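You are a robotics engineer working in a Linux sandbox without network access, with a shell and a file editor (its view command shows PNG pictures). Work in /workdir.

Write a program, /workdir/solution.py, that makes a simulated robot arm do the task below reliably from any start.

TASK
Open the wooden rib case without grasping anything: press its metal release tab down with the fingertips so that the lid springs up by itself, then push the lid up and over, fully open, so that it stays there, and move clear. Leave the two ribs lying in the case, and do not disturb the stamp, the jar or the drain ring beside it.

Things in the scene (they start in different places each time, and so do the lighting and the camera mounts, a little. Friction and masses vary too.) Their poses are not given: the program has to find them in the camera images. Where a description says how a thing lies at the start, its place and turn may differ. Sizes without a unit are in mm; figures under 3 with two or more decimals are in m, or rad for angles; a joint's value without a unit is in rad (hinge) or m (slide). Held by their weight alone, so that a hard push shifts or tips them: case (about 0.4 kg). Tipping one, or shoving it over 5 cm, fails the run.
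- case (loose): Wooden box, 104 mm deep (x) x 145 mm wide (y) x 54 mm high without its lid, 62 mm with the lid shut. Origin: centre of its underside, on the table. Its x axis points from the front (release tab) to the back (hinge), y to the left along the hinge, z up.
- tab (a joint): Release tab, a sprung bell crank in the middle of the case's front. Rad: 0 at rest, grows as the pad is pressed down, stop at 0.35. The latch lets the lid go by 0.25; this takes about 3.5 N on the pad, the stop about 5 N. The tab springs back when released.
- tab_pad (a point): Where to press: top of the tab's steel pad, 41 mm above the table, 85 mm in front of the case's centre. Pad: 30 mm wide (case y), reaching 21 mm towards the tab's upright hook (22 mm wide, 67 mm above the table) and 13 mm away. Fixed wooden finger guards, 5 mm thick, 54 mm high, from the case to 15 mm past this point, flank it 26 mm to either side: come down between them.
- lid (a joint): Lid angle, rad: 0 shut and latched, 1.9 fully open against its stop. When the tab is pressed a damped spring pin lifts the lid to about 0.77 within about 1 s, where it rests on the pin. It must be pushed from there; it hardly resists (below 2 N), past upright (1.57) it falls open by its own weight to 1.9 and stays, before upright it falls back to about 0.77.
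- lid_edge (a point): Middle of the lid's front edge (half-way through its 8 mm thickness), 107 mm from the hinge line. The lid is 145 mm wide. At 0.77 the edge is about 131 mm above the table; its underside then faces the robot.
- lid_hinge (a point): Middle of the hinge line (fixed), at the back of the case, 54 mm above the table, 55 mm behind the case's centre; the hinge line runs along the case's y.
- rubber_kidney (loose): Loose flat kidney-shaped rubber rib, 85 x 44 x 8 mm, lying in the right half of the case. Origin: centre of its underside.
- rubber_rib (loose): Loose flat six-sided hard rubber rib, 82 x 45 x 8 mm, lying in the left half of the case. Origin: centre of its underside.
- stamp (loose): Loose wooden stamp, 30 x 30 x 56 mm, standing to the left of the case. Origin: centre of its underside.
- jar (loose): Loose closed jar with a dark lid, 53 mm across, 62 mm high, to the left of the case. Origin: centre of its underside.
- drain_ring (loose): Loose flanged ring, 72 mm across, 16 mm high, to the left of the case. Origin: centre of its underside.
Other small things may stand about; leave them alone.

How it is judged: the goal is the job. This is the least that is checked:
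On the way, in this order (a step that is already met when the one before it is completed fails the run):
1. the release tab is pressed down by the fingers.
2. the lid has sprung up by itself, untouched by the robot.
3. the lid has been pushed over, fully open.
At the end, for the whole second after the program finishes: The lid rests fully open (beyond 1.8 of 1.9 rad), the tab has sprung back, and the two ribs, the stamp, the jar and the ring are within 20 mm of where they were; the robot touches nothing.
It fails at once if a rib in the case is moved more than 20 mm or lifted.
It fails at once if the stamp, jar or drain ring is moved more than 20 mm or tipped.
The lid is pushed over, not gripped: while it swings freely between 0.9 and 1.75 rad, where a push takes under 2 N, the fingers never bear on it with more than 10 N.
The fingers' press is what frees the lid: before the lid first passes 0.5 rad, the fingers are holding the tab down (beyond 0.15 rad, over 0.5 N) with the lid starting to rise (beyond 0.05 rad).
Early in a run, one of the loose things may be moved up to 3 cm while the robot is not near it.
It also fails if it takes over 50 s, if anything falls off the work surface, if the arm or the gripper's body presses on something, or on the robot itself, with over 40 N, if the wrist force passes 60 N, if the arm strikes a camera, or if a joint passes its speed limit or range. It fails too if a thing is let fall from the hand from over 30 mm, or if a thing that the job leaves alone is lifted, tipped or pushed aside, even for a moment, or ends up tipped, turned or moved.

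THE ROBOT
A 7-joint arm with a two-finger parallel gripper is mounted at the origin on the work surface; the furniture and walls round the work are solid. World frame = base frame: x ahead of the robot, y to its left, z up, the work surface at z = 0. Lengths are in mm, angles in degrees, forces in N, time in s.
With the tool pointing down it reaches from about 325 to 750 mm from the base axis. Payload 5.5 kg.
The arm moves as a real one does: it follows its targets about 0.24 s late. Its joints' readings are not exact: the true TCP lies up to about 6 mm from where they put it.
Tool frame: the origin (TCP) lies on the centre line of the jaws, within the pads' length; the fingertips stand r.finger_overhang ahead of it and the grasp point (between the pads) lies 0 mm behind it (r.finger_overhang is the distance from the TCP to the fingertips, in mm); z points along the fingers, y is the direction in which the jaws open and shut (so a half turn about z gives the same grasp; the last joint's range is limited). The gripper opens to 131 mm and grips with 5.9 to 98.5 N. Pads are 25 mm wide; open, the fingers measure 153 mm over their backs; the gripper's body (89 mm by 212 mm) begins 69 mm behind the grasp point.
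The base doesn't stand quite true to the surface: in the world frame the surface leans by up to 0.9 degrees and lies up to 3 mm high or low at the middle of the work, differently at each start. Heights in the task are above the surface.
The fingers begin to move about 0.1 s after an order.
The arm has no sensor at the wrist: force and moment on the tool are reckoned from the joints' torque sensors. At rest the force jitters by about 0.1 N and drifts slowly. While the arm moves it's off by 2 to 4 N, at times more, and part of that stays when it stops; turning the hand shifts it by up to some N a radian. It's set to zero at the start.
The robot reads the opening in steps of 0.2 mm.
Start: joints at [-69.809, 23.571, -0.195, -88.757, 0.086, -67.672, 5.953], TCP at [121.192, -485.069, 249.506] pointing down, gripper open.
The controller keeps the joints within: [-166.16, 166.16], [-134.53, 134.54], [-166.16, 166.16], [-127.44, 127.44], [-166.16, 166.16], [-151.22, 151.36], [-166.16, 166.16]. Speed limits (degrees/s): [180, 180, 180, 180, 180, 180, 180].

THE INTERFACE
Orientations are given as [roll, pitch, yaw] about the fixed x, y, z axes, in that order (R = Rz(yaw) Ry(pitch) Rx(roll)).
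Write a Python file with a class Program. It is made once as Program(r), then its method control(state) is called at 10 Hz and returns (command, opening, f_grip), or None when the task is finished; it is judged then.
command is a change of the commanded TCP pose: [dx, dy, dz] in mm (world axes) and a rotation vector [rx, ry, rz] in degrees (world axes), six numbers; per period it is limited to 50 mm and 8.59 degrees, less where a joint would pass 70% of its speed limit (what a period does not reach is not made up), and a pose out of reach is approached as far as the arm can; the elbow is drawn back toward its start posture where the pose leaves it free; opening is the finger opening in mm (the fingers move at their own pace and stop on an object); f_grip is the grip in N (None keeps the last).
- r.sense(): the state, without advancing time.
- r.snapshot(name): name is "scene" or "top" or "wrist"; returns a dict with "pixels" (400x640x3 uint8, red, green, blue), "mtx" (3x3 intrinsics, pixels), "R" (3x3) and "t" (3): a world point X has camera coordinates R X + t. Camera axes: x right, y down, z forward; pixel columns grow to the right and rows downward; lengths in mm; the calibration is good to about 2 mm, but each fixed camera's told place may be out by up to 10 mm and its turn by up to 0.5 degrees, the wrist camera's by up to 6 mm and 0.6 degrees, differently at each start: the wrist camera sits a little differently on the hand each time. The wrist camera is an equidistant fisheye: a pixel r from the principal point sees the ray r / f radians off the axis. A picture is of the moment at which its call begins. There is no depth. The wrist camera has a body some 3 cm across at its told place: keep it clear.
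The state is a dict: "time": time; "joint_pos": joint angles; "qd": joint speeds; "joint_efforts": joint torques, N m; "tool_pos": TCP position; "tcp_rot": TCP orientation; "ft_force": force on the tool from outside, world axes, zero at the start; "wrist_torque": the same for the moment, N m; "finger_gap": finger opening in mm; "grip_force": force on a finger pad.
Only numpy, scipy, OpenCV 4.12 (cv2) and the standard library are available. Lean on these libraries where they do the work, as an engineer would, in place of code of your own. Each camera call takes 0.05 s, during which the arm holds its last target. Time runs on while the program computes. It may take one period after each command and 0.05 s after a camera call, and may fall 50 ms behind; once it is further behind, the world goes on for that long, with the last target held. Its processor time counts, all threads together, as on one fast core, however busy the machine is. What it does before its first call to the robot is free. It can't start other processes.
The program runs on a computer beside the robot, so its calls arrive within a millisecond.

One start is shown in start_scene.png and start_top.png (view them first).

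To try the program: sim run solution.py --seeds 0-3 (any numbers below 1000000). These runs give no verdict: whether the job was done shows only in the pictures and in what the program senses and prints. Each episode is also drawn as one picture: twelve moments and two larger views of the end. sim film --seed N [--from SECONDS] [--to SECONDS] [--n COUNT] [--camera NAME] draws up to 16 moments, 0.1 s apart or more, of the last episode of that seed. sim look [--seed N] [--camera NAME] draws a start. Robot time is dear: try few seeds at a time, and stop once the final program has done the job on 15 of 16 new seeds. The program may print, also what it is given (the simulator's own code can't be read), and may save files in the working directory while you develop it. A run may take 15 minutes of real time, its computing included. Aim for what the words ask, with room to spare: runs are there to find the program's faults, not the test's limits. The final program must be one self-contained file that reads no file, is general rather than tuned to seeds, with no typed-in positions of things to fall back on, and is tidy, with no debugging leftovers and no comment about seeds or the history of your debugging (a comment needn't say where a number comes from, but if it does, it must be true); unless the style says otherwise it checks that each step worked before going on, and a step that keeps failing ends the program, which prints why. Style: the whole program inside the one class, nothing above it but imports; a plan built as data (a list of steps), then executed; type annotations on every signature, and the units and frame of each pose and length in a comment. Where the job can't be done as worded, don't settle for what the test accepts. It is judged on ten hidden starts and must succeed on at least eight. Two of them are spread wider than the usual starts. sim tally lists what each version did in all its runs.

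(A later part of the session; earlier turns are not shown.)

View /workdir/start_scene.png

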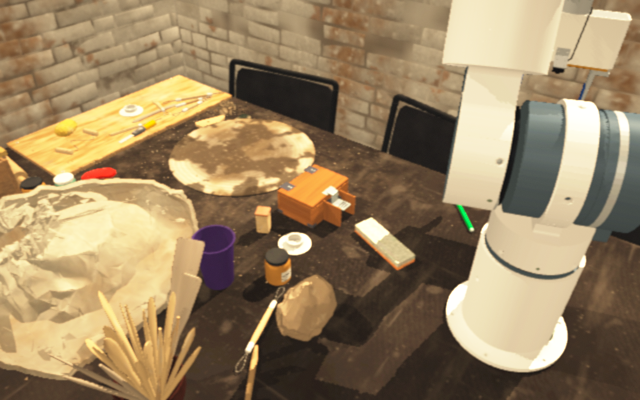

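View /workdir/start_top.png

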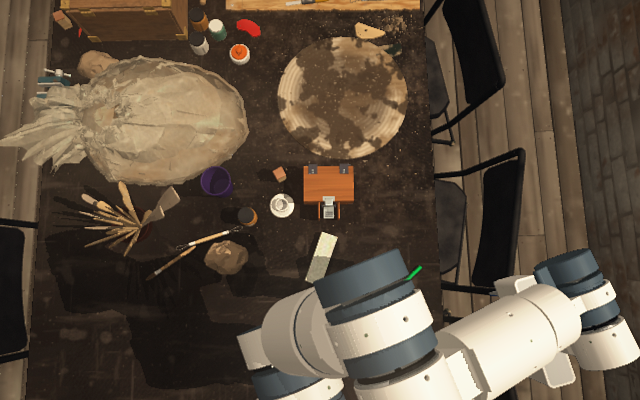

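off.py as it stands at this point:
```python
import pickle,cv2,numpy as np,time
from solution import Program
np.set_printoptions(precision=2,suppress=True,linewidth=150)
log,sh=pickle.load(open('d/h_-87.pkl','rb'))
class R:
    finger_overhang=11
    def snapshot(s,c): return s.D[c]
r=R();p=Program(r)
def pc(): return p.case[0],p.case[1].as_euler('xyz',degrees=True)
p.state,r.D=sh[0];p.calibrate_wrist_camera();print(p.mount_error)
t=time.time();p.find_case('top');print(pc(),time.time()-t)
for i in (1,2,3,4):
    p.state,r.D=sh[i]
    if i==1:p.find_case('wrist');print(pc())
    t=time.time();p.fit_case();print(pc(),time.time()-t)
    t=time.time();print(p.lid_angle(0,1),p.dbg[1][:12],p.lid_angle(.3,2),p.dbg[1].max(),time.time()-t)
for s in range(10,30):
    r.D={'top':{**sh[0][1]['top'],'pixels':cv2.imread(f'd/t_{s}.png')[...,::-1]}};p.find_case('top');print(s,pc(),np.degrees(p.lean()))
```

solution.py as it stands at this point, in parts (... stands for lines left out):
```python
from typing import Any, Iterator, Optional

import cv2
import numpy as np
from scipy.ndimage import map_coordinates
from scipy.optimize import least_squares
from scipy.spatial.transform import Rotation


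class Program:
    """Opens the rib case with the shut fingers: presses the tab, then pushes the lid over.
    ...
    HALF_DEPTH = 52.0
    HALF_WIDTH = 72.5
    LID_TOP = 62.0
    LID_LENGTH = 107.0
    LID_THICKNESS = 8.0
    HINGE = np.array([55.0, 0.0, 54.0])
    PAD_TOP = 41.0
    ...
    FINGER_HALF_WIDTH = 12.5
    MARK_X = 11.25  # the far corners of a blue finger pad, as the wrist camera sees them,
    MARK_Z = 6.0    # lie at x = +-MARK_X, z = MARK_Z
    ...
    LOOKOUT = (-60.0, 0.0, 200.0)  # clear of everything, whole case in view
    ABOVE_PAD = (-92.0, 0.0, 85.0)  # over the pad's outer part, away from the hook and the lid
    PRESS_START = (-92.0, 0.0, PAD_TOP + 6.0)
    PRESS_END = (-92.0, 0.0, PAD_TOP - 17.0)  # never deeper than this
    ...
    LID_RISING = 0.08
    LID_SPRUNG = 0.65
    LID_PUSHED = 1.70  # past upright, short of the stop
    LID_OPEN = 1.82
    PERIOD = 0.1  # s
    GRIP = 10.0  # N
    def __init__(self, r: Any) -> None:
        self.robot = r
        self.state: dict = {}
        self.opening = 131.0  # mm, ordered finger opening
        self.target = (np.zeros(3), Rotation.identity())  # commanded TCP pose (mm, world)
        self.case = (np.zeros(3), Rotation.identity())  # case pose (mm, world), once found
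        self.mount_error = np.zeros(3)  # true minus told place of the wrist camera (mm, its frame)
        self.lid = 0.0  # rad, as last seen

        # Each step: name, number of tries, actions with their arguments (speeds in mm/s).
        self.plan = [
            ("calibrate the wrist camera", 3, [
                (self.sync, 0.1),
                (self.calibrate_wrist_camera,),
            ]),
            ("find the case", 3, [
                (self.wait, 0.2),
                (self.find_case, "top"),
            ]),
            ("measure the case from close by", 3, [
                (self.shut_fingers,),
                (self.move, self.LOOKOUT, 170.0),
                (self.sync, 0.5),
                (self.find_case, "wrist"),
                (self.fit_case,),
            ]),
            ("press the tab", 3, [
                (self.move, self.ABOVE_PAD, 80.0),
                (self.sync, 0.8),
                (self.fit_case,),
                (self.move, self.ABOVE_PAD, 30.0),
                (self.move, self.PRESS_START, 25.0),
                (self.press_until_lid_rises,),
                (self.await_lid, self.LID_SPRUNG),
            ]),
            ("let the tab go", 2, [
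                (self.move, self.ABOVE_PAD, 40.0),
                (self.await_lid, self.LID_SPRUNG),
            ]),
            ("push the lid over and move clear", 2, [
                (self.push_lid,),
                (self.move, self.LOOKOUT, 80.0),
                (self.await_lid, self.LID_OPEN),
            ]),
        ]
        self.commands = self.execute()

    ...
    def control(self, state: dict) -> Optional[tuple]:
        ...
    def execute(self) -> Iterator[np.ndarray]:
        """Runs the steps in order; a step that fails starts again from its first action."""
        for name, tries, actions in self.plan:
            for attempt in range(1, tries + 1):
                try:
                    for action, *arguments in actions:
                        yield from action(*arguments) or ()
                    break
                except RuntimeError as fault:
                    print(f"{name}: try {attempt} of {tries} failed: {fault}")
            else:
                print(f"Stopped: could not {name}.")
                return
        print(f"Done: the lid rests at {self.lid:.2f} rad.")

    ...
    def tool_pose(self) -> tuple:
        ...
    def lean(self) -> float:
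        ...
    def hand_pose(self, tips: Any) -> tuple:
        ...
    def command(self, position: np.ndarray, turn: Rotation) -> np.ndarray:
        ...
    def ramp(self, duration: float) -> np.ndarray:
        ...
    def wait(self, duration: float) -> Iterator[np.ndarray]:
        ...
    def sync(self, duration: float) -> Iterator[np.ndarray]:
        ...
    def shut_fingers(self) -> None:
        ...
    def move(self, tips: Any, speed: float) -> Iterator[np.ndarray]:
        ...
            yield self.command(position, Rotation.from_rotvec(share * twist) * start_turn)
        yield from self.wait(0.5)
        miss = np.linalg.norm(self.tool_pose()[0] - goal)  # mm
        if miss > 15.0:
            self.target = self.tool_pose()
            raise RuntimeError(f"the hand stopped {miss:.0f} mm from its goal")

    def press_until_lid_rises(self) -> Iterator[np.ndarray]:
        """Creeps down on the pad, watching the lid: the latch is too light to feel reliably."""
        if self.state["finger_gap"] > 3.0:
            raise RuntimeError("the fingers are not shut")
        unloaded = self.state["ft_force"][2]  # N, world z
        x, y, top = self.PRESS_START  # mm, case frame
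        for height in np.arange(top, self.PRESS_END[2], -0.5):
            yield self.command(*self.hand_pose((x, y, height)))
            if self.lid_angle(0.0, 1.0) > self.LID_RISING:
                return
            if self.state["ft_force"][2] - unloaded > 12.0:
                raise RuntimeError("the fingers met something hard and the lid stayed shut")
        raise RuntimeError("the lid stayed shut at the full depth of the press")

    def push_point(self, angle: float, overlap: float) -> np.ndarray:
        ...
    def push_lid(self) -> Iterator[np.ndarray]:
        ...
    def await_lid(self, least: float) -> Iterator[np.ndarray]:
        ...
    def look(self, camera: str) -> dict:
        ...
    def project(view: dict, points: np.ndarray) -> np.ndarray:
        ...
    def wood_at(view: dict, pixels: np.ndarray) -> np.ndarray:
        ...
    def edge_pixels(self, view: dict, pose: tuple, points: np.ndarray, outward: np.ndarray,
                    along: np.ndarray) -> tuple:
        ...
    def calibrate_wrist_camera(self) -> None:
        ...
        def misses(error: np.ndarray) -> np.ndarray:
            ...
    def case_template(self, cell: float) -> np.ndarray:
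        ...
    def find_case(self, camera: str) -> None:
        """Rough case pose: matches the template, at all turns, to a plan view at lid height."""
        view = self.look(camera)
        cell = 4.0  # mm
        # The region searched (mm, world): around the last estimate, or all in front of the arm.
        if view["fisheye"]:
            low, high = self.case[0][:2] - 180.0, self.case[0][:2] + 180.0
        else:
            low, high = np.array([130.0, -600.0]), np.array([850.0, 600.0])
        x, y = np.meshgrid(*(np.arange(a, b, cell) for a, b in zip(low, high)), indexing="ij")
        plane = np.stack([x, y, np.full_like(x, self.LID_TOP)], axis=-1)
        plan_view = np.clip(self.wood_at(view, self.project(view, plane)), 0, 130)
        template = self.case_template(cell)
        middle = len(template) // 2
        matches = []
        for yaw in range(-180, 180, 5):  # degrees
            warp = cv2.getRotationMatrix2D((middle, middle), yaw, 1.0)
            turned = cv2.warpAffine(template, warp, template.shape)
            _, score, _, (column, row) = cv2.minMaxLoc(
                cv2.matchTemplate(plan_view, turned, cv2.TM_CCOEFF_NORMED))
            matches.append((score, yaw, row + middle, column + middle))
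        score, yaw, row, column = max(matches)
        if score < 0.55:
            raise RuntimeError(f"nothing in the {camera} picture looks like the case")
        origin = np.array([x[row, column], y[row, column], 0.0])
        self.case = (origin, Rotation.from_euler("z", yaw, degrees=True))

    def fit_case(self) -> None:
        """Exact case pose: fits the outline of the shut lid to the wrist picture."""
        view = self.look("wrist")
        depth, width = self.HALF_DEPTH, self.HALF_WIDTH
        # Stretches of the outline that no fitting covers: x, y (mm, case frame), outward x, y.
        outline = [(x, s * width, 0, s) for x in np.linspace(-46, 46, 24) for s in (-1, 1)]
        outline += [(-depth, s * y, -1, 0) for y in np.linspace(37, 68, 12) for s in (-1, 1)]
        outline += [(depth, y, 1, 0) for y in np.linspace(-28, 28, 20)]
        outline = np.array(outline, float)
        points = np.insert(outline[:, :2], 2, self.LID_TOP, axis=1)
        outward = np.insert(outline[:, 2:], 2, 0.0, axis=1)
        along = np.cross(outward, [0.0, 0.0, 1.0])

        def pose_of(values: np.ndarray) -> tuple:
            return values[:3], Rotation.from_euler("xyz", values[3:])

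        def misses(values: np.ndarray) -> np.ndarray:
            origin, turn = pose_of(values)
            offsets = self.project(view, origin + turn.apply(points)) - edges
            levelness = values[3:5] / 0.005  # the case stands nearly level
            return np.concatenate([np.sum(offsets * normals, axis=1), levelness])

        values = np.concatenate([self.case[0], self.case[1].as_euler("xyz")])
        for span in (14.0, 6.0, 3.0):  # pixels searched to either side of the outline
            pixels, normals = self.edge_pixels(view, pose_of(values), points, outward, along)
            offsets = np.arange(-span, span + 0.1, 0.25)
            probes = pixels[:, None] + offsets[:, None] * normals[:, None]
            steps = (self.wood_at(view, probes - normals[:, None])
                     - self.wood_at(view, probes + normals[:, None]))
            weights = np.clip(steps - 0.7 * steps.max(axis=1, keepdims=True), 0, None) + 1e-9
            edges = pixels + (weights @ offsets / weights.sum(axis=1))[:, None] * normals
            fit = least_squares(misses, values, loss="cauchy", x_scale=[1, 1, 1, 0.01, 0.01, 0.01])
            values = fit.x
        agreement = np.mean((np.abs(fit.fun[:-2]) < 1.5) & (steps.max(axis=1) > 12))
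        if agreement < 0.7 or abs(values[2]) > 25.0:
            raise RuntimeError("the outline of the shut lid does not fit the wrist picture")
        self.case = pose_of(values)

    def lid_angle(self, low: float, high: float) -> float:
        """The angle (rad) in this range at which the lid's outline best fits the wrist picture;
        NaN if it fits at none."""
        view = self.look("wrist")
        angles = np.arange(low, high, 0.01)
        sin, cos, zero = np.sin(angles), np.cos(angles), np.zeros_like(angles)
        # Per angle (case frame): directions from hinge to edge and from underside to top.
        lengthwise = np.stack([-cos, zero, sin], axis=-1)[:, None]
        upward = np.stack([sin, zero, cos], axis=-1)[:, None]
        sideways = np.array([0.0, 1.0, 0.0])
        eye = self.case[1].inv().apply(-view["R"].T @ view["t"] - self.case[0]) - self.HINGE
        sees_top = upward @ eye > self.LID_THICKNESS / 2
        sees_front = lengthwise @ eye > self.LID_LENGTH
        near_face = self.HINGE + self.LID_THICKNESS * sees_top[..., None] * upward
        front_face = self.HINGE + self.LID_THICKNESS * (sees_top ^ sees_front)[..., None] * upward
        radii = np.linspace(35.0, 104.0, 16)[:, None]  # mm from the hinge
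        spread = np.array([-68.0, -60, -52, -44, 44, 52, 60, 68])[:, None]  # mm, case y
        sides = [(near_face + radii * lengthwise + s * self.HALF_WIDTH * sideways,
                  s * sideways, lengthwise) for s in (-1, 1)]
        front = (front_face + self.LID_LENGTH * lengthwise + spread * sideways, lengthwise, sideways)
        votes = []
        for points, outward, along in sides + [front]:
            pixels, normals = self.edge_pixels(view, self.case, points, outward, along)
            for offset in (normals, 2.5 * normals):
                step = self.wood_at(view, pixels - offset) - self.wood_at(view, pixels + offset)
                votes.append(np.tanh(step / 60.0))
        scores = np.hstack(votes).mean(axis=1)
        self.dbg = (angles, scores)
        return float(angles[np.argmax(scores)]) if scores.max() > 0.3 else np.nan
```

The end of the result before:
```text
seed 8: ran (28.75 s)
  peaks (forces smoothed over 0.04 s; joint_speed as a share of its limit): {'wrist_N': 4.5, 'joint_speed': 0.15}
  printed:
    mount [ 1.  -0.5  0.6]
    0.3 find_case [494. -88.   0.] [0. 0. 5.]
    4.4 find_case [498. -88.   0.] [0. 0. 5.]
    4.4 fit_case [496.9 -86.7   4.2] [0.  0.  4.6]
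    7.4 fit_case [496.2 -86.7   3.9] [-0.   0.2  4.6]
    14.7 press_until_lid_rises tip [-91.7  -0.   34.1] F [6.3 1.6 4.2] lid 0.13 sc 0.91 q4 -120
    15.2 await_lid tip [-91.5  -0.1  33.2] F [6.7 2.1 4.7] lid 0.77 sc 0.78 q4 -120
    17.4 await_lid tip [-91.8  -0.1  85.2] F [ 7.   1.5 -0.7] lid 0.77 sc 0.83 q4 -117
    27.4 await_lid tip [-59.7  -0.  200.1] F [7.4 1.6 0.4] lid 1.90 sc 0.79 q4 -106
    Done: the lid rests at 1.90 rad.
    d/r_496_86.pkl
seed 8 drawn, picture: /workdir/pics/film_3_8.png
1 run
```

```bash
cd /workdir; cat > show.py <<'E'
import pickle,sys,cv2,numpy as np
np.set_printoptions(precision=1,suppress=True,linewidth=150)
log,V=pickle.load(open(sys.argv[1],'rb'))
for l in log:
    if l[1] in('press_until_lid_rises','await_lid','push_lid'): print('%.2f'%l[0],l[1][:6],l[2],l[3],'%.2f %.2f'%l[4:6])
im=[V[i][2]['pixels'][...,::-1] for i in (4,-11,-7,-5,-3,-1)]
cv2.imwrite('m.png',np.vstack([np.hstack(im[i*3:i*3+3]) for i in range(2)]))
E
python3 show.py d/r_496_86.pkl; sim film --seed 8 --from 13.5 --to 25.5 --n 16 --camera scene
```

View /workdir/m.png

View /workdir/pics/film_3_8.png

```text
10.35 press_ [-92.3   0.9  46.5] [ 6.9 -0.   1.7] nan 0.00
10.45 press_ [-92.6   1.1  46.4] [7.  0.2 1.7] 0.00 0.94
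10.60 press_ [-93.3   0.5  46.5] [7.1 0.5 1.4] 0.00 0.94
10.75 press_ [-92.2   0.3  46.6] [7.5 0.5 1.5] 0.00 0.94
10.90 press_ [-92.2   0.3  46.3] [7.7 0.  1.2] 0.00 0.94
11.05 press_ [-92.1   0.2  45.9] [7.3 0.5 1.9] 0.00 0.94
11.20 press_ [-91.9   0.1  45.5] [7.4 1.4 1. ] 0.00 0.94
11.35 press_ [-91.8   0.   45. ] [7.3 1.3 1. ] 0.00 0.94
11.50 press_ [-91.8  -0.   44.5] [7.1 1.3 0.5] 0.00 0.94
11.65 press_ [-91.7  -0.   44. ] [7.5 0.6 0.4] 0.00 0.93
11.80 press_ [-91.7  -0.   43.5] [7.3 0.4 0.9] 0.00 0.93
11.95 press_ [-91.7  -0.   43. ] [7.2 0.1 1. ] 0.00 0.94
12.10 press_ [-91.7  -0.   42.5] [ 6.4 -0.   0.8] 0.00 0.93
12.25 press_ [-91.7  -0.   42. ] [7.2 0.2 1.2] 0.00 0.94
12.40 press_ [-91.7  -0.   41.5] [7.3 0.1 1.6] 0.00 0.94
12.55 press_ [-91.7  -0.   41. ] [7.2 0.1 1.8] 0.00 0.94
12.70 press_ [-91.7  -0.   40.5] [7.6 0.  1.6] 0.00 0.94
12.85 press_ [-91.7  -0.   40.1] [7.3 0.4 2.3] 0.00 0.94
13.00 press_ [-91.8  -0.   39.5] [7.6 0.7 2.2] 0.00 0.94
13.15 press_ [-91.8  -0.   39. ] [7.  0.9 1.9] 0.01 0.94
13.30 press_ [-91.9  -0.   38.5] [7.3 0.8 1.4] 0.01 0.94
13.45 press_ [-91.9  -0.   38. ] [7.2 0.5 2. ] 0.01 0.94
13.60 press_ [-91.9  -0.   37.5] [6.6 0.3 2.4] 0.01 0.94
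13.75 press_ [-91.9  -0.   37. ] [5.7 0.9 2.5] 0.01 0.94
13.90 press_ [-91.8  -0.   36.5] [6.2 1.4 2.4] 0.01 0.94
14.05 press_ [-91.8  -0.   36.1] [6.3 1.9 3. ] 0.01 0.93
14.20 press_ [-91.7  -0.   35.6] [6.  1.4 3.5] 0.02 0.93
14.35 press_ [-91.7  -0.   35.1] [6.2 1.2 4.2] 0.02 0.93
14.50 press_ [-91.7  -0.   34.6] [6.5 1.2 4.3] 0.02 0.93
14.65 await_ [-91.7  -0.   34.1] [6.3 1.1 4.2] 0.30 0.59
14.85 await_ [-91.6  -0.   33.5] [6.3 0.7 3.9] 0.30 0.59
14.95 await_ [-91.5   0.   33.3] [6.5 0.6 4.1] 0.78 0.78
15.10 await_ [-91.5  -0.   33.3] [7.  1.2 4.3] 0.78 0.78
17.15 await_ [-91.8  -0.   85. ] [ 7.1  1.  -0.3] 0.77 0.83
17.30 await_ [-91.8  -0.1  85.1] [ 7.   1.  -0.5] 0.77 0.83
17.40 push_l [-91.8  -0.1  85.2] [ 7.1  1.  -0.6] 0.77 0.83
17.55 push_l [-91.8  -0.1  85.2] [ 7.   1.  -0.5] 0.77 0.83
17.65 push_l [-91.3  -0.2  85.4] [ 6.2  0.8 -0.3] 0.77 0.83
17.75 push_l [-89.   -0.7  86.4] [ 6.   1.2 -1.1] 0.77 0.83
17.85 push_l [-85.   -1.8  87.2] [7.  0.4 1. ] 0.77 0.83
17.95 push_l [-81.   -2.2  85.5] [6. 1. 1.] 0.77 0.83
18.05 push_l [-75.   -0.7  83. ] [6.7 1.8 0. ] 0.77 0.83
18.15 push_l [-69.    0.2  81.1] [6.4 1.  0.9] 0.77 0.83
18.25 push_l [-63.9   0.5  79.7] [7.6 0.2 0. ] 0.77 0.83
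18.35 push_l [-60.4   0.3  78.7] [7.3 1.4 0.1] 0.77 0.83
18.45 push_l [-58.4   0.1  78.3] [7.4 0.8 0.6] 0.77 0.83
18.55 push_l [-57.5  -0.   78.2] [7.  0.8 0.9] 0.77 0.83
18.65 push_l [-57.   -0.1  78.2] [6.9 0.6 0.6] 0.77 0.83
18.75 push_l [-56.8  -0.1  78.2] [6.8 0.9 0.5] 0.77 0.83
18.85 push_l [-56.7  -0.   78.1] [6.4 1.2 0.6] 0.77 0.83
18.95 push_l [-56.1  -0.1  78.1] [6.3 0.8 0.6] 0.77 0.83
19.05 push_l [-54.5  -0.1  78.1] [6.1 0.8 0.1] 0.77 0.83
19.15 push_l [-51.7  -0.   78.1] [5.8 0.4 0.5] 0.77 0.83
19.25 push_l [-49.3   0.   77.9] [5.8 1.6 0.1] 0.77 0.83
19.35 push_l [-47.9   0.   77.9] [6.3 1.3 1.2] 0.77 0.83
19.45 push_l [-47.3  -0.   77.9] [6.2 1.3 1.2] 0.77 0.83
19.55 push_l [-46.9  -0.   78. ] [6.5 1.2 0.9] 0.77 0.83
19.65 push_l [-46.8  -0.   78. ] [6.2 1.7 1. ] 0.77 0.83
19.75 push_l [-46.7  -0.   78. ] [6.1 1.7 1. ] 0.77 0.83
19.85 push_l [-46.6  -0.   77.9] [6.1 1.7 0.8] 0.77 0.83
19.95 push_l [-46.8  -0.   77.9] [5.9 1.7 0.8] 0.77 0.83
20.05 push_l [-46.9   0.1  77.9] [5.3 1.7 0. ] 0.77 0.83
20.15 push_l [-46.6   0.   78.2] [5.7 1.3 0.4] 0.77 0.83
20.25 push_l [-46.4   0.1  78.6] [6.5 1.  0.3] 0.77 0.83
20.35 push_l [-46.    0.1  79.5] [5.8 0.4 0.1] 0.77 0.83
20.45 push_l [-44.7  -0.1  81.8] [ 6.5  0.3 -0.4] 0.77 0.83
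20.55 push_l [-43.3  -0.3  84.1] [ 6.5  0.5 -0.3] 0.77 0.83
20.65 push_l [-42.   -0.5  86.3] [ 5.9  1.8 -0.6] 0.77 0.83
20.75 push_l [-40.7  -0.6  88.6] [ 6.5  1.1 -0.2] 0.77 0.83
20.85 push_l [-39.1  -0.7  91. ] [6.1 1.2 0.6] 0.77 0.83
20.95 push_l [-37.4  -0.9  93.5] [6.8 1.6 0.5] 0.77 0.83
21.05 push_l [-35.4  -1.   96.2] [ 6.   0.8 -0.4] 0.77 0.83
21.15 push_l [-33.2  -0.9  98.9] [ 5.9  0.2 -0.5] 0.77 0.83
21.25 push_l [-30.7  -0.5 101.8] [ 6.9  0.4 -0.5] 0.77 0.83
21.35 push_l [-28.3  -0.2 104.6] [ 6.7  0.8 -1. ] 0.77 0.83
21.45 push_l [-25.4  -0.1 107.5] [ 6.6  1.2 -0.3] 0.77 0.83
21.55 push_l [-22.3   0.1 110.5] [ 6.6  0.4 -1.1] 0.77 0.83
21.65 push_l [-19.1   0.3 113.4] [ 5.7  0.6 -0.4] 0.77 0.83
21.75 push_l [-15.6   0.6 116.2] [6.3 0.5 1. ] 0.77 0.83
21.85 push_l [-12.    1.1 119. ] [5.9 0.7 0.2] 0.77 0.83
21.95 push_l [ -8.    1.6 122. ] [ 5.5 -0.1  0.3] 0.77 0.83
22.05 push_l [ -4.1   1.3 125. ] [6.  0.6 0.1] 0.77 0.83
22.15 push_l [ -0.1   0.7 128.1] [5.8 0.3 1. ] 0.77 0.83
22.25 push_l [  4.1   0.2 131.3] [6.  1.7 0.8] 0.77 0.83
22.35 push_l [  7.8   0.1 132.8] [ 6.5  1.9 -0.2] 0.77 0.83
22.45 push_l [ 11.3   0.  133.6] [6.4 1.9 0.3] 0.77 0.83
22.55 push_l [ 15.1  -0.  134.7] [ 6.1  1.  -0.2] 0.77 0.83
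22.65 push_l [ 18.9  -0.  135.9] [5.7 0.  0.6] 0.77 0.83
22.75 push_l [ 22.7  -0.  137.1] [5.6 0.8 0.9] 0.77 0.83
22.85 push_l [ 26.5  -0.  138.1] [5.8 0.3 1. ] 0.77 0.83
22.95 push_l [ 30.2  -0.  139. ] [5.3 0.4 1.3] 0.77 0.83
23.05 push_l [ 33.7  -0.  139.8] [5.4 1.5 0.7] 0.77 0.83
23.15 push_l [ 37.   -0.  140.4] [6.6 1.8 0.4] 0.77 0.83
23.25 push_l [ 40.2  -0.  140.9] [7.  0.3 0.6] 0.77 0.83
23.35 push_l [ 43.1  -0.  141.2] [ 6.1  1.6 -0.2] 0.77 0.83
23.45 push_l [ 45.9  -0.  141.5] [5.7 0.4 0.6] 0.77 0.83
23.55 push_l [ 48.4  -0.  141.7] [6.4 0.  0.1] 0.77 0.83
23.65 push_l [ 50.6  -0.  141.8] [5.7 0.7 0. ] 0.77 0.83
23.75 push_l [ 52.6  -0.  141.9] [5.7 0.9 0.9] 0.77 0.83
23.85 push_l [ 54.3  -0.  141.9] [5.8 1.1 0.4] 0.77 0.83
23.95 push_l [ 55.7  -0.  141.9] [6.2 0.2 1.2] 0.77 0.83
24.05 push_l [ 56.8  -0.  141.9] [ 6.5 -0.1  0.6] 0.77 0.83
24.15 push_l [ 57.6  -0.  141.9] [ 6.9 -0.3  0.7] 0.77 0.83
24.25 push_l [ 58.2  -0.  141.9] [6.2 0.5 0.2] 0.77 0.83
24.35 push_l [ 58.4  -0.  141.9] [6.2 0.6 0.3] 0.77 0.83
24.45 push_l [ 58.6  -0.  141.8] [6.3 0.4 0.4] 0.77 0.83
24.55 push_l [ 58.8  -0.  141.8] [6.7 0.4 0.8] 0.77 0.83
24.65 push_l [ 58.9  -0.1 141.7] [6.6 0.4 1. ] 0.77 0.83
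24.75 push_l [ 59.   -0.1 141.6] [6.5 0.4 0.8] 0.77 0.83
24.85 push_l [ 59.2  -0.1 141.6] [6.7 0.4 0.9] 0.77 0.83
27.15 await_ [-59.6  -0.  200. ] [7.4 0.9 0.6] 1.90 0.79
27.30 await_ [-59.7  -0.  200.1] [7.5 1.1 0.2] 1.90 0.79
27.40 await_ [-59.7  -0.  200.1] [7.5 1.  0.5] 1.90 0.79
picture: /workdir/pics/part_0_8.png
```

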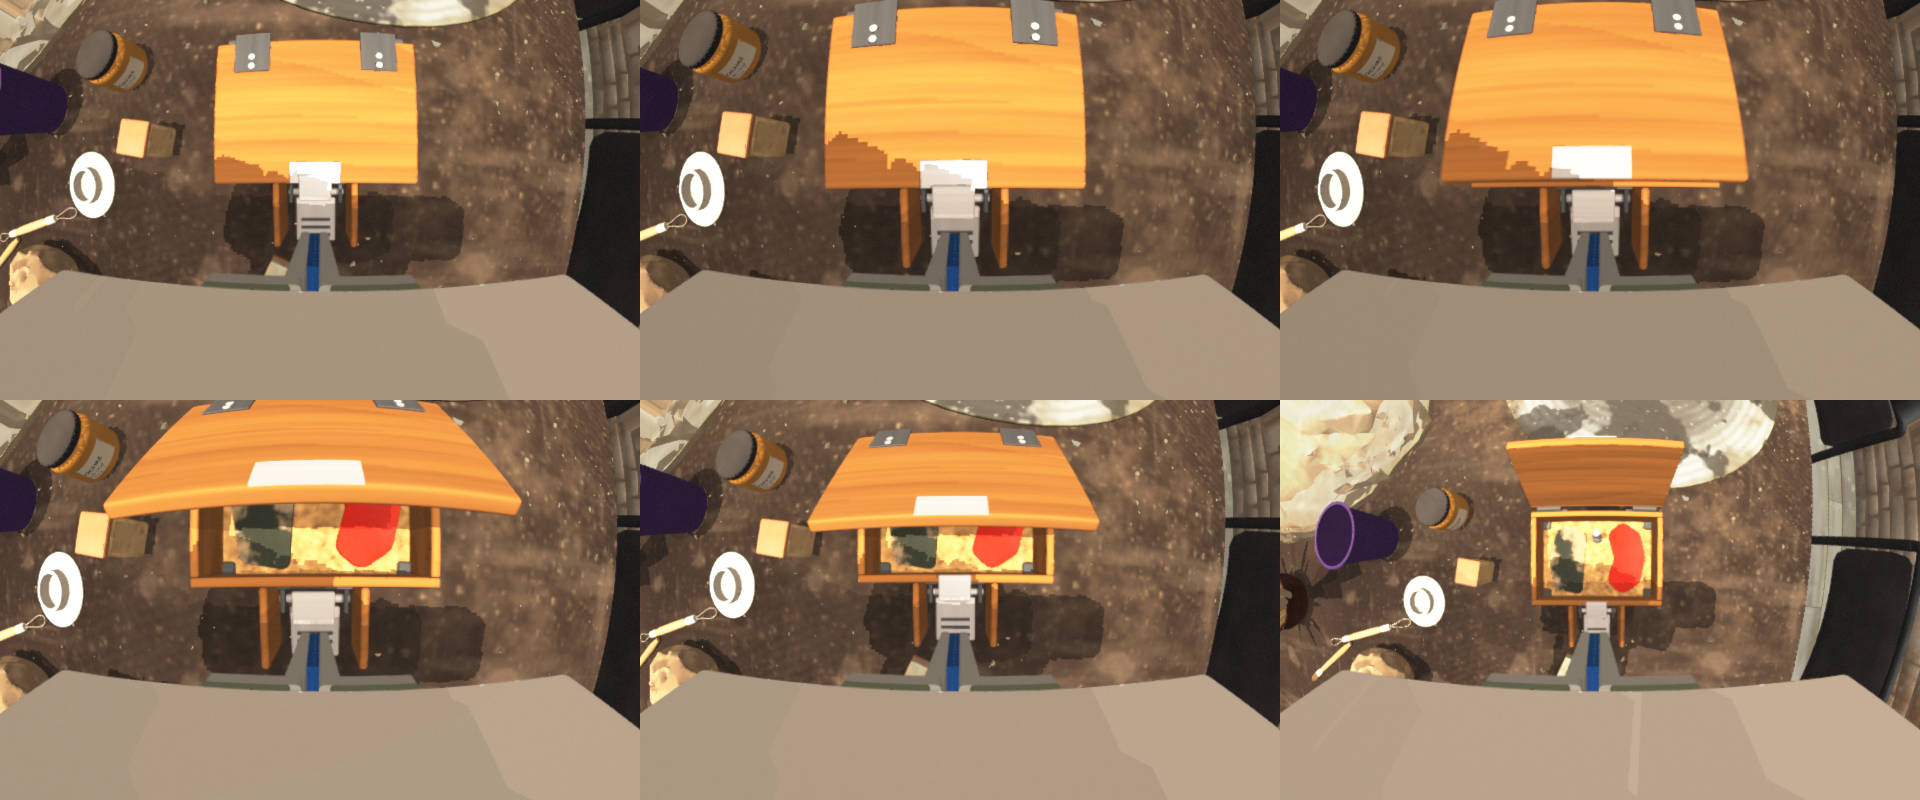

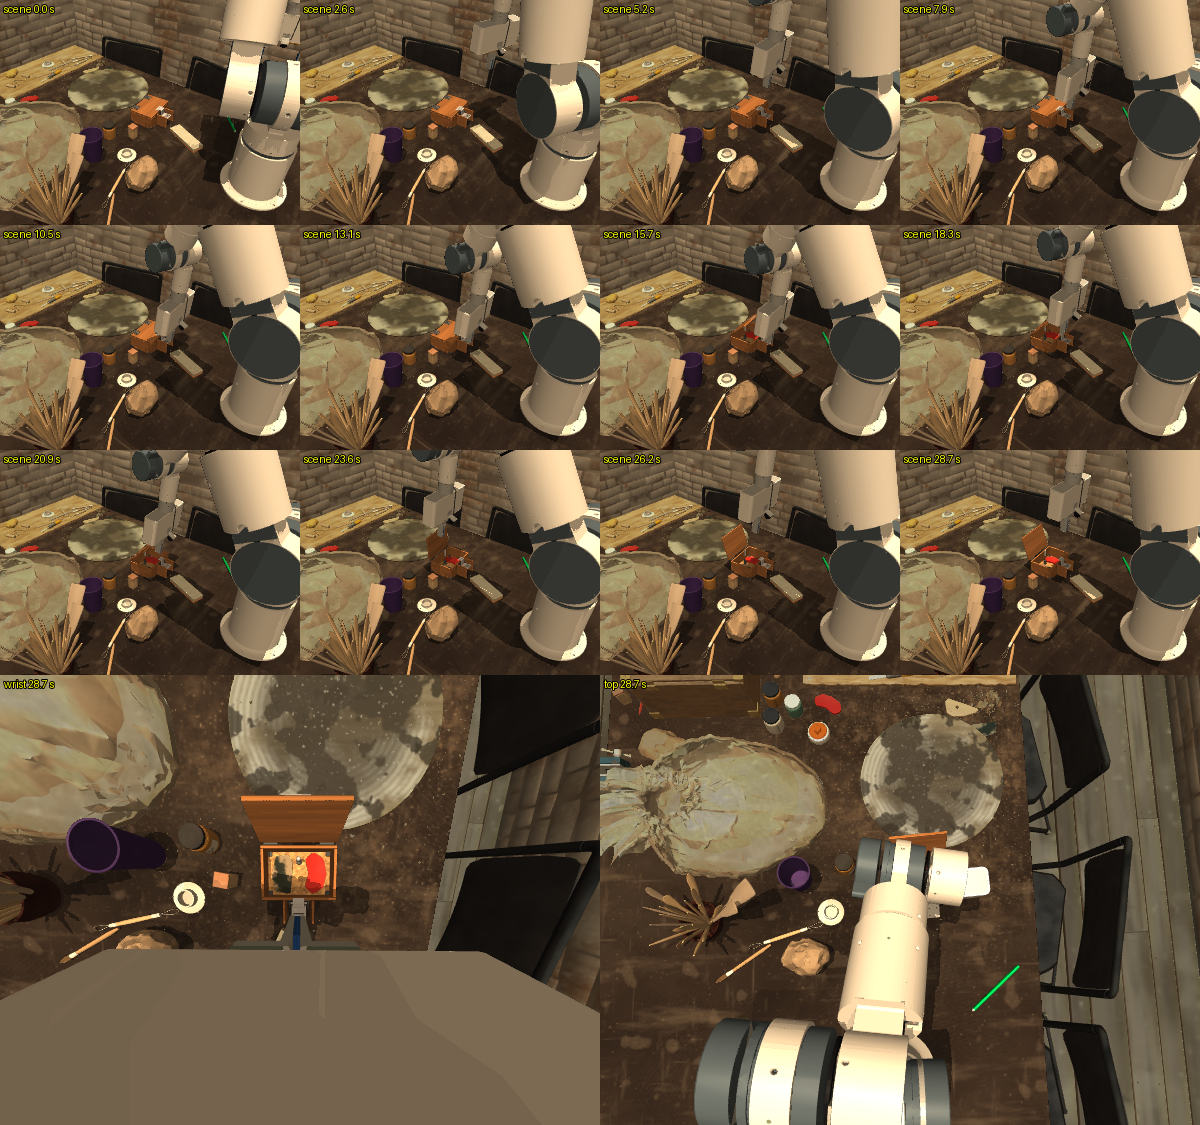

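```bash
cd /workdir; python3 - <<'E'
s=open('solution.py').read()
s=s.replace('''                print(f"Stopped: could not {name}.")
''','''                print(f"Stopped: could not {name}.")
                yield from self.lift_clear()
''')
s=s.replace('''    def press_until_lid_rises''','''    def lift_clear(self) -> Iterator[np.ndarray]:
        """Raises the hand by 60 mm (world z), off whatever it touches."""
        start, turn = self.target
        for share in self.ramp(1.5):
            yield self.command(start + [0.0, 0.0, 60.0 * share], turn)

    def press_until_lid_rises''')
open('solution.py','w').write(s)
E
cat > ends.py <<'E'
import pickle,sys,cv2,numpy as np
from scipy.spatial.transform import Rotation
from solution import Program
out=[]
for f in sys.argv[1:]:
    log,V=pickle.load(open(f,'rb'))
    F=np.array([l[3] for l in log if l[1]=='push_lid'])
    row=[]
    iv=[v for v in V if v[1]=='find_case' and v[2]['fisheye']][-1]
    pv=[v for v in V if v[1]=='await_lid' and abs(v[0]-[u for u in V if u[1].startswith('press')][-1][0])<.9][-1]
    for v in (iv,pv,V[-1]):
        im=np.ascontiguousarray(v[2]['pixels'][...,::-1]);o,R=V[-1][3]
        P=np.array([[x,y,54] for x in(-52,52) for y in(-72.5,72.5)]+[[-100,28.5,54],[-100,-28.5,54]])
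        for u in Program.project(v[2],o+R.apply(P)): cv2.circle(im,tuple(int(round(a)) for a in u),2,(0,255,0),-1)
        row.append(im[:300,60:560])
    out.append(np.hstack(row))
cv2.imwrite('m.png',np.vstack(out))
E
cat solution.py dbg.txt > dev.py; sim run dev.py --seeds 21,25,16,28 | tee o.txt; python3 ends.py $(grep -o 'd/r_.*pkl' o.txt)
```

View /workdir/m.png

```text
seed 21: ran (28.45 s)
  peaks (forces smoothed over 0.04 s; joint_speed as a share of its limit): {'wrist_N': 4.91, 'joint_speed': 0.16}
  printed:
    mount [-1.3  2.3  0.9]
    0.3 find_case [ 482. -244.    0.] [  0.   0. -40.]
    3.9 find_case [ 474. -256.    0.] [  0.   0. -40.]
    3.9 fit_case [ 474.5 -255.8    9.3] [ -0.    0.  -40.6]
    6.8 fit_case [ 474.5 -255.4    8.5] [ -0.    0.2 -40.6]
    14.3 press_until_lid_rises tip [-91.6   0.2  33.1] F [-0.8  1.4  4.9] lid 0.37 sc 0.75 q4 -115
    14.9 await_lid tip [-91.4   0.2  32.3] F [-1.5  1.8  5.4] lid 0.77 sc 0.77 q4 -115
    17.1 await_lid tip [-91.4  -0.1  85.5] F [-0.1  1.3 -0.1] lid 0.78 sc 0.77 q4 -112
    27.1 await_lid tip [-59.5   0.2 200.2] F [ 1.   0.6 -0.3] lid 1.91 sc 0.56 q4 -102
    Done: the lid rests at 1.91 rad.
    d/r_474_255.pkl
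seed 25: ran (28.25 s)
  peaks (forces smoothed over 0.04 s; joint_speed as a share of its limit): {'wrist_N': 4.91, 'joint_speed': 0.13}
  printed:
    mount [ 3.3 -1.2 -0.8]
    0.3 find_case [ 458. -232.    0.] [  0.   0. -10.]
    3.7 find_case [ 466. -236.    0.] [  0.   0. -10.]
    3.7 fit_case [ 467.4 -236.6    5.1] [ -0.    0.1 -11.1]
    6.6 fit_case [ 465.7 -237.1    5.8] [ -0.    0.9 -11.1]
    14.2 press_until_lid_rises tip [-91.3  -0.2  33.2] F [-3.6  1.5  5.1] lid 0.32 sc 0.75 q4 -116
    14.7 await_lid tip [-91.1  -0.2  32.4] F [-3.2  1.   6.2] lid 0.77 sc 0.80 q4 -116
    16.9 await_lid tip [-91.7  -0.2  85.3] F [-1.  -0.3  0. ] lid 0.75 sc 0.80 q4 -114
    26.9 await_lid tip [-59.6  -0.1 200.2] F [-0.6 -0.1  1.4] lid 1.88 sc 0.47 q4 -102
    Done: the lid rests at 1.88 rad.
    d/r_465_237.pkl
seed 16: ran (27.7 s)
  peaks (forces smoothed over 0.04 s; joint_speed as a share of its limit): {'wrist_N': 4.7, 'joint_speed': 0.14}
  printed:
    mount [-0.1 -3.1  1.8]
    0.3 find_case [ 422. -304.    0.] [  0.   0. -25.]
    3.3 find_case [ 426. -296.    0.] [  0.   0. -20.]
    3.3 fit_case [ 426.8 -297.3    9.9] [ -0.   -0.  -22.1]
    6.2 fit_case [ 426.6 -297.3    8.8] [ -0.    0.2 -22.1]
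    13.6 press_until_lid_rises tip [-91.4   0.1  33.6] F [1.8 1.1 6.4] lid 0.40 sc 0.77 q4 -117
    14.2 await_lid tip [-91.4  -0.   32.8] F [2.2 2.1 6.2] lid 0.77 sc 0.82 q4 -117
    16.4 await_lid tip [-91.7  -0.1  85.3] F [2.4 0.9 0.1] lid 0.77 sc 0.83 q4 -115
    26.4 await_lid tip [-59.6  -0.  200.2] F [ 4.2  0.9 -0.5] lid 1.90 sc 0.71 q4 -104
    Done: the lid rests at 1.90 rad.
    d/r_426_297.pkl
seed 28: ran (29.35 s)
  peaks (forces smoothed over 0.04 s; joint_speed as a share of its limit): {'wrist_N': 5.01, 'joint_speed': 0.17}
  printed:
    mount [ 1.9  4.3 -2.4]
    0.3 find_case [502. -96.   0.] [  0.   0. -20.]
    4.5 find_case [ 506. -112.    0.] [  0.   0. -20.]
    4.5 fit_case [ 505.8 -110.9    9.1] [ -0.  -0. -19.]
    7.4 fit_case [ 505.  -110.6    9.4] [ -0.   -0.2 -18.9]
    15.2 press_until_lid_rises tip [-91.6   0.1  32.1] F [-2.5  1.9  6.2] lid 0.34 sc 0.78 q4 -119
    15.8 await_lid tip [-91.5   0.1  31.3] F [-2.5  1.9  6.8] lid 0.76 sc 0.86 q4 -119
    18.0 await_lid tip [-91.7  -0.1  85.2] F [-0.8  0.5  0.5] lid 0.76 sc 0.87 q4 -116
    28.0 await_lid tip [-59.8   0.2 200.1] F [1.  1.8 1.2] lid 1.90 sc 0.57 q4 -105
    Done: the lid rests at 1.90 rad.
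    d/r_504_110.pkl
seed 16 drawn, picture: /workdir/pics/film_7_16.png
seed 21 drawn, picture: /workdir/pics/film_7_21.png
seed 25 drawn, picture: /workdir/pics/film_7_25.png
seed 28 drawn, picture: /workdir/pics/film_7_28.png
4 run
```

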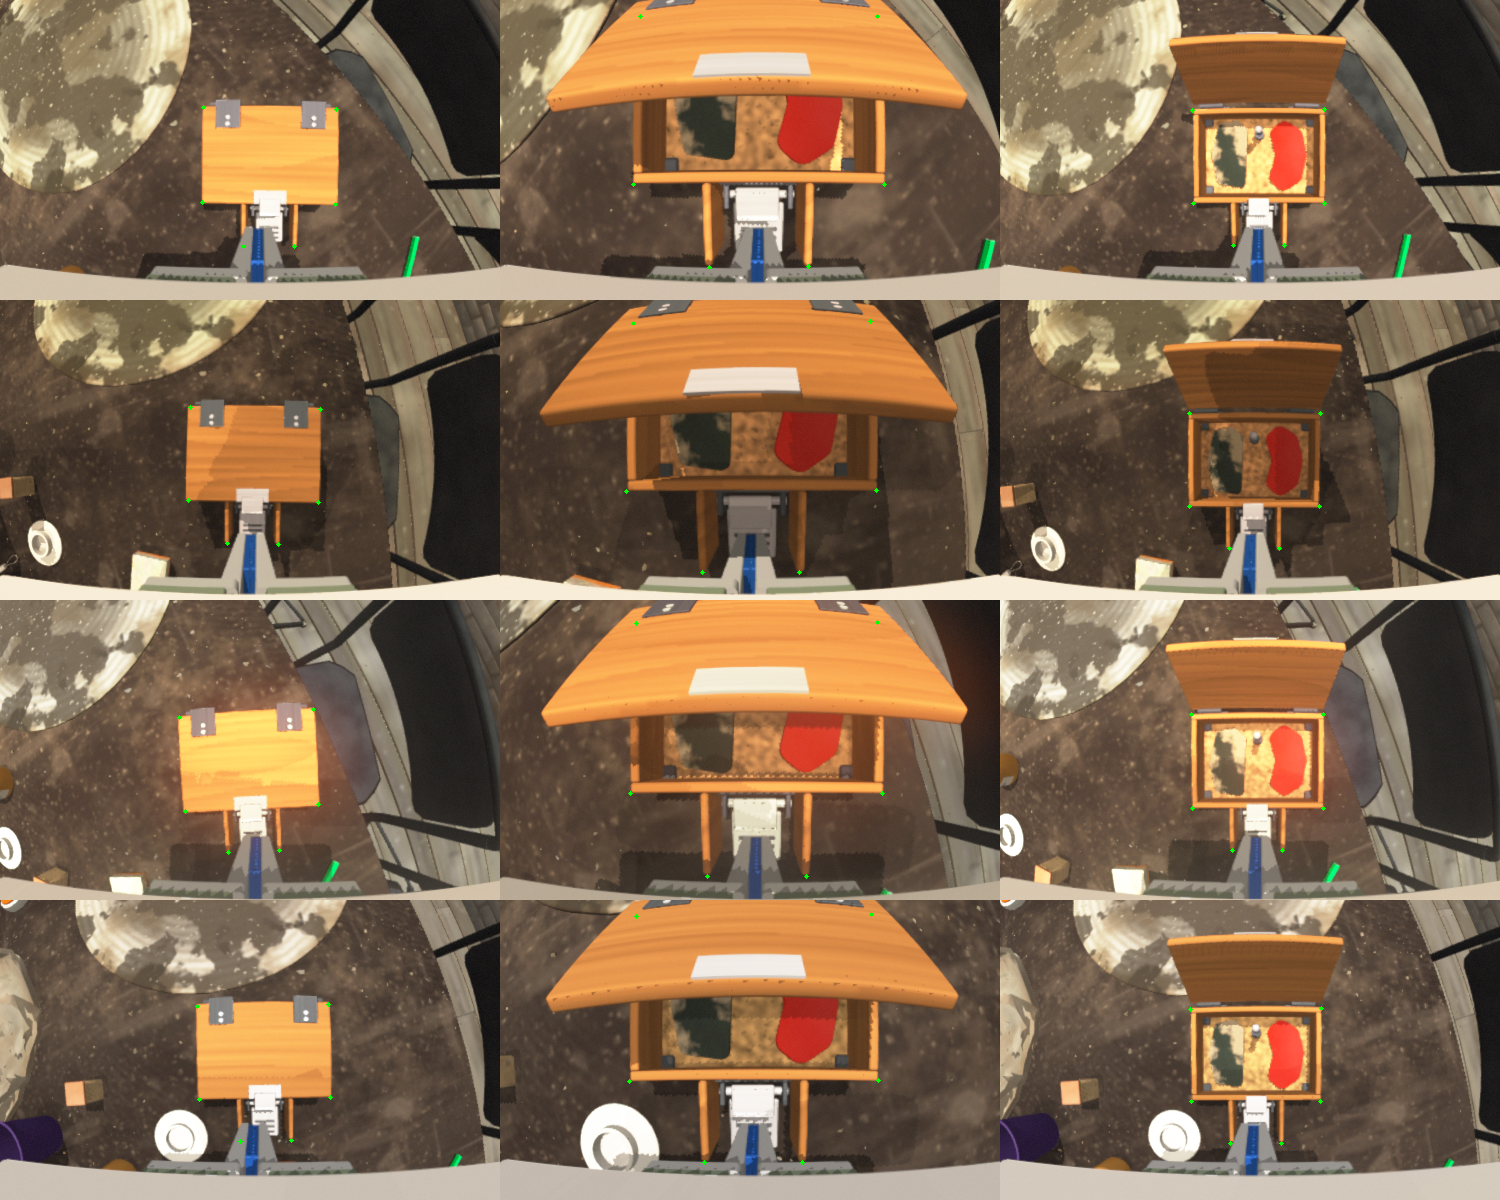

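```bash
cd /workdir; python3 - <<'E'
s=open('solution.py').read()
s=s.replace('''                (self.fit_case,),
                (self.move, self.ABOVE_PAD, 30.0),
''','''                (self.find_case, "wrist"),  # it may have been moved since the last look
                (self.fit_case,),
                (self.move, self.ABOVE_PAD, 30.0),
                (self.fit_case,),
''')
s=s.replace('''        plane = np.stack([x, y, np.full_like(x, self.LID_TOP)], axis=-1)
''','''        surface = self.case[0][2]  # mm, world z
        plane = np.stack([x, y, np.full_like(x, surface + self.LID_TOP)], axis=-1)
''').replace("y[row, column], 0.0])","y[row, column], surface])")
s=s.replace("        self.dbg = (angles, scores)\n","")
s=s.replace("tips: Any","tips: ArrayLike").replace("from scipy.ndimage","from numpy.typing import ArrayLike\nfrom scipy.ndimage")
s=s.replace("yield from action(*arguments) or ()","yield from action(*arguments) or ()  # one that takes no time yields nothing")
open('solution.py','w').write(s)
E
cat > off2.py <<'E'
import pickle,glob,cv2,numpy as np
from scipy.spatial.transform import Rotation
src=open('solution.py').read().replace("        if score < 0.55:","        self.sc=score;self.sc2=max(m[0] for m in matches if abs((m[1]-yaw+180)%360-180)>40)\n        if score < 0.55:").replace("        if agreement <","        self.ag=agreement\n        if agreement <")
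exec(src)
np.set_printoptions(precision=1,suppress=True,linewidth=150)
class R:
    finger_overhang=11
    def snapshot(s,c): return s.v
r=R();rng=np.random.default_rng(0)
for f in glob.glob('d/r_*'):
    log,V=pickle.load(open(f,'rb'));T=V[-1][3]
    p=Program(r);r.v=V[1][2];p.find_case('top');print(f,'top %.2f %.2f'%(p.sc,p.sc2))
    for v in [v for v in V if v[1]=='fit_case']:
      for gain in (1,.5):
        r.v={**v[2],'pixels':(v[2]['pixels']*gain).astype('u1')};p.case=(T[0]+np.r_[rng.uniform(-35,35,2),-6],T[1])
        p.find_case('wrist');p.fit_case();print('  %.2f %.2f ag %.2f'%(p.sc,p.sc2,p.ag),p.case[0]-T[0],end='')
      print()
    p.case=T;r.v={**V[-1][2],'pixels':(V[-1][2]['pixels']*.6).astype('u1')};print('  dark end',p.lid_angle(.3,2))
top=V[1][2]
for s in range(10,30):
    p=Program(r);r.v={**top,'pixels':cv2.imread(f'd/t_{s}.png')[...,::-1]};p.find_case('top');print('%.2f/%.2f'%(p.sc,p.sc2),end=' ')
E
python3 off2.py
```

```text
d/r_465_237.pkl top 0.95 0.80
  0.95 0.79 ag 1.00 [ 1.7  0.5 -0.6]  0.95 0.80 ag 1.00 [ 1.7  0.5 -0.6]
  0.94 0.78 ag 1.00 [-0.  0.  0.]  0.94 0.79 ag 1.00 [-0. -0.  0.]
  dark end 1.8800000000000014
d/r_496_86.pkl top 0.95 0.77
  0.92 0.77 ag 1.00 [0.6 0.1 0.3]  0.94 0.79 ag 1.00 [0.6 0.1 0.3]
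  0.91 0.75 ag 1.00 [-0. -0.  0.]  0.93 0.76 ag 1.00 [ 0. -0. -0.]
  dark end 1.9000000000000015
d/r_474_255.pkl top 0.96 0.79
  0.94 0.76 ag 1.00 [-0.  -0.4  0.8]  0.95 0.78 ag 1.00 [-0.  -0.4  0.8]
  0.92 0.76 ag 1.00 [-0.  0. -0.]  0.94 0.78 ag 1.00 [-0.  0.  0.]
  dark end 1.9100000000000015
d/r_504_110.pkl top 0.95 0.77
  0.94 0.77 ag 1.00 [ 0.9 -0.3 -0.3]  0.94 0.78 ag 1.00 [ 0.9 -0.3 -0.3]
  0.93 0.76 ag 1.00 [ 0. -0.  0.]  0.95 0.78 ag 1.00 [ 0. -0.  0.]
  dark end 1.9000000000000015
d/r_426_297.pkl top 0.93 0.78
  0.89 0.75 ag 1.00 [0.2 0.  1.1]  0.91 0.77 ag 1.00 [0.2 0.  1.1]
  0.90 0.75 ag 1.00 [-0.  0.  0.]  0.91 0.78 ag 1.00 [ 0. -0.  0.]
  dark end 1.9000000000000015
0.93/0.78 0.94/0.78 0.96/0.78 0.94/0.78 0.94/0.80 0.93/0.77 0.93/0.78 0.95/0.79 0.89/0.75 0.94/0.79 0.94/0.79 0.94/0.79 0.93/0.76 0.94/0.78 0.95/0.76 0.95/0.80 0.94/0.79 0.96/0.79 0.94/0.77 0.94/0.77
```

```bash
cd /workdir; cat > mont.py <<'E'
import sys,cv2,numpy as np
t=[]
for f in sys.argv[1:]:
    i=cv2.imread(f);a=cv2.resize(i[40:180,90:260],(364,300));b=cv2.resize(i[490:630,990:1160],(364,300))
    w=cv2.resize(i[760:960,150:450],(450,300));x=np.hstack([a[:,:],b,w]);x=cv2.resize(x,None,fx=.83,fy=.83)
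    cv2.putText(x,f.split('_')[-1][:-4],(5,20),0,.7,(0,255,255),2);t.append(x)
cv2.imwrite('m.png',np.vstack([np.hstack(t[k:k+2]) for k in range(0,len(t),2)]))
E
sim run solution.py --seeds 1000-1007 | tee o.txt; python3 mont.py $(grep -o '/workdir/pics/.*png' o.txt)
```

View /workdir/m.png

```text
seed 1000: ran (29.0 s)
  peaks (forces smoothed over 0.04 s; joint_speed as a share of its limit): {'wrist_N': 5.01, 'joint_speed': 0.14}
  printed:
    Done: the lid rests at 1.89 rad.
seed 1001: ran (28.35 s)
  peaks (forces smoothed over 0.04 s; joint_speed as a share of its limit): {'wrist_N': 4.95, 'joint_speed': 0.11}
  printed:
    Done: the lid rests at 1.86 rad.
seed 1002: ran (28.2 s)
  peaks (forces smoothed over 0.04 s; joint_speed as a share of its limit): {'wrist_N': 4.42, 'joint_speed': 0.13}
  printed:
    Done: the lid rests at 1.84 rad.
seed 1003: ran (27.9 s)
  peaks (forces smoothed over 0.04 s; joint_speed as a share of its limit): {'wrist_N': 4.78, 'joint_speed': 0.15}
  printed:
    Done: the lid rests at 1.88 rad.
seed 1004: ran (28.25 s)
  peaks (forces smoothed over 0.04 s; joint_speed as a share of its limit): {'wrist_N': 4.74, 'joint_speed': 0.14}
  printed:
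    Done: the lid rests at 1.89 rad.
seed 1005: ran (29.25 s)
  peaks (forces smoothed over 0.04 s; joint_speed as a share of its limit): {'wrist_N': 4.97, 'joint_speed': 0.14}
  printed:
    Done: the lid rests at 1.90 rad.
seed 1006: ran (28.65 s)
  peaks (forces smoothed over 0.04 s; joint_speed as a share of its limit): {'wrist_N': 4.41, 'joint_speed': 0.15}
  printed:
    Done: the lid rests at 1.89 rad.
seed 1007: ran (28.8 s)
  peaks (forces smoothed over 0.04 s; joint_speed as a share of its limit): {'wrist_N': 4.37, 'joint_speed': 0.16}
  printed:
    Done: the lid rests at 1.89 rad.
seed 1000 drawn, picture: /workdir/pics/film_15_1000.png
seed 1001 drawn, picture: /workdir/pics/film_15_1001.png
seed 1002 drawn, picture: /workdir/pics/film_15_1002.png
seed 1003 drawn, picture: /workdir/pics/film_15_1003.png
seed 1004 drawn, picture: /workdir/pics/film_15_1004.png
seed 1005 drawn, picture: /workdir/pics/film_15_1005.png
seed 1006 drawn, picture: /workdir/pics/film_15_1006.png
seed 1007 drawn, picture: /workdir/pics/film_15_1007.png
8 run
```

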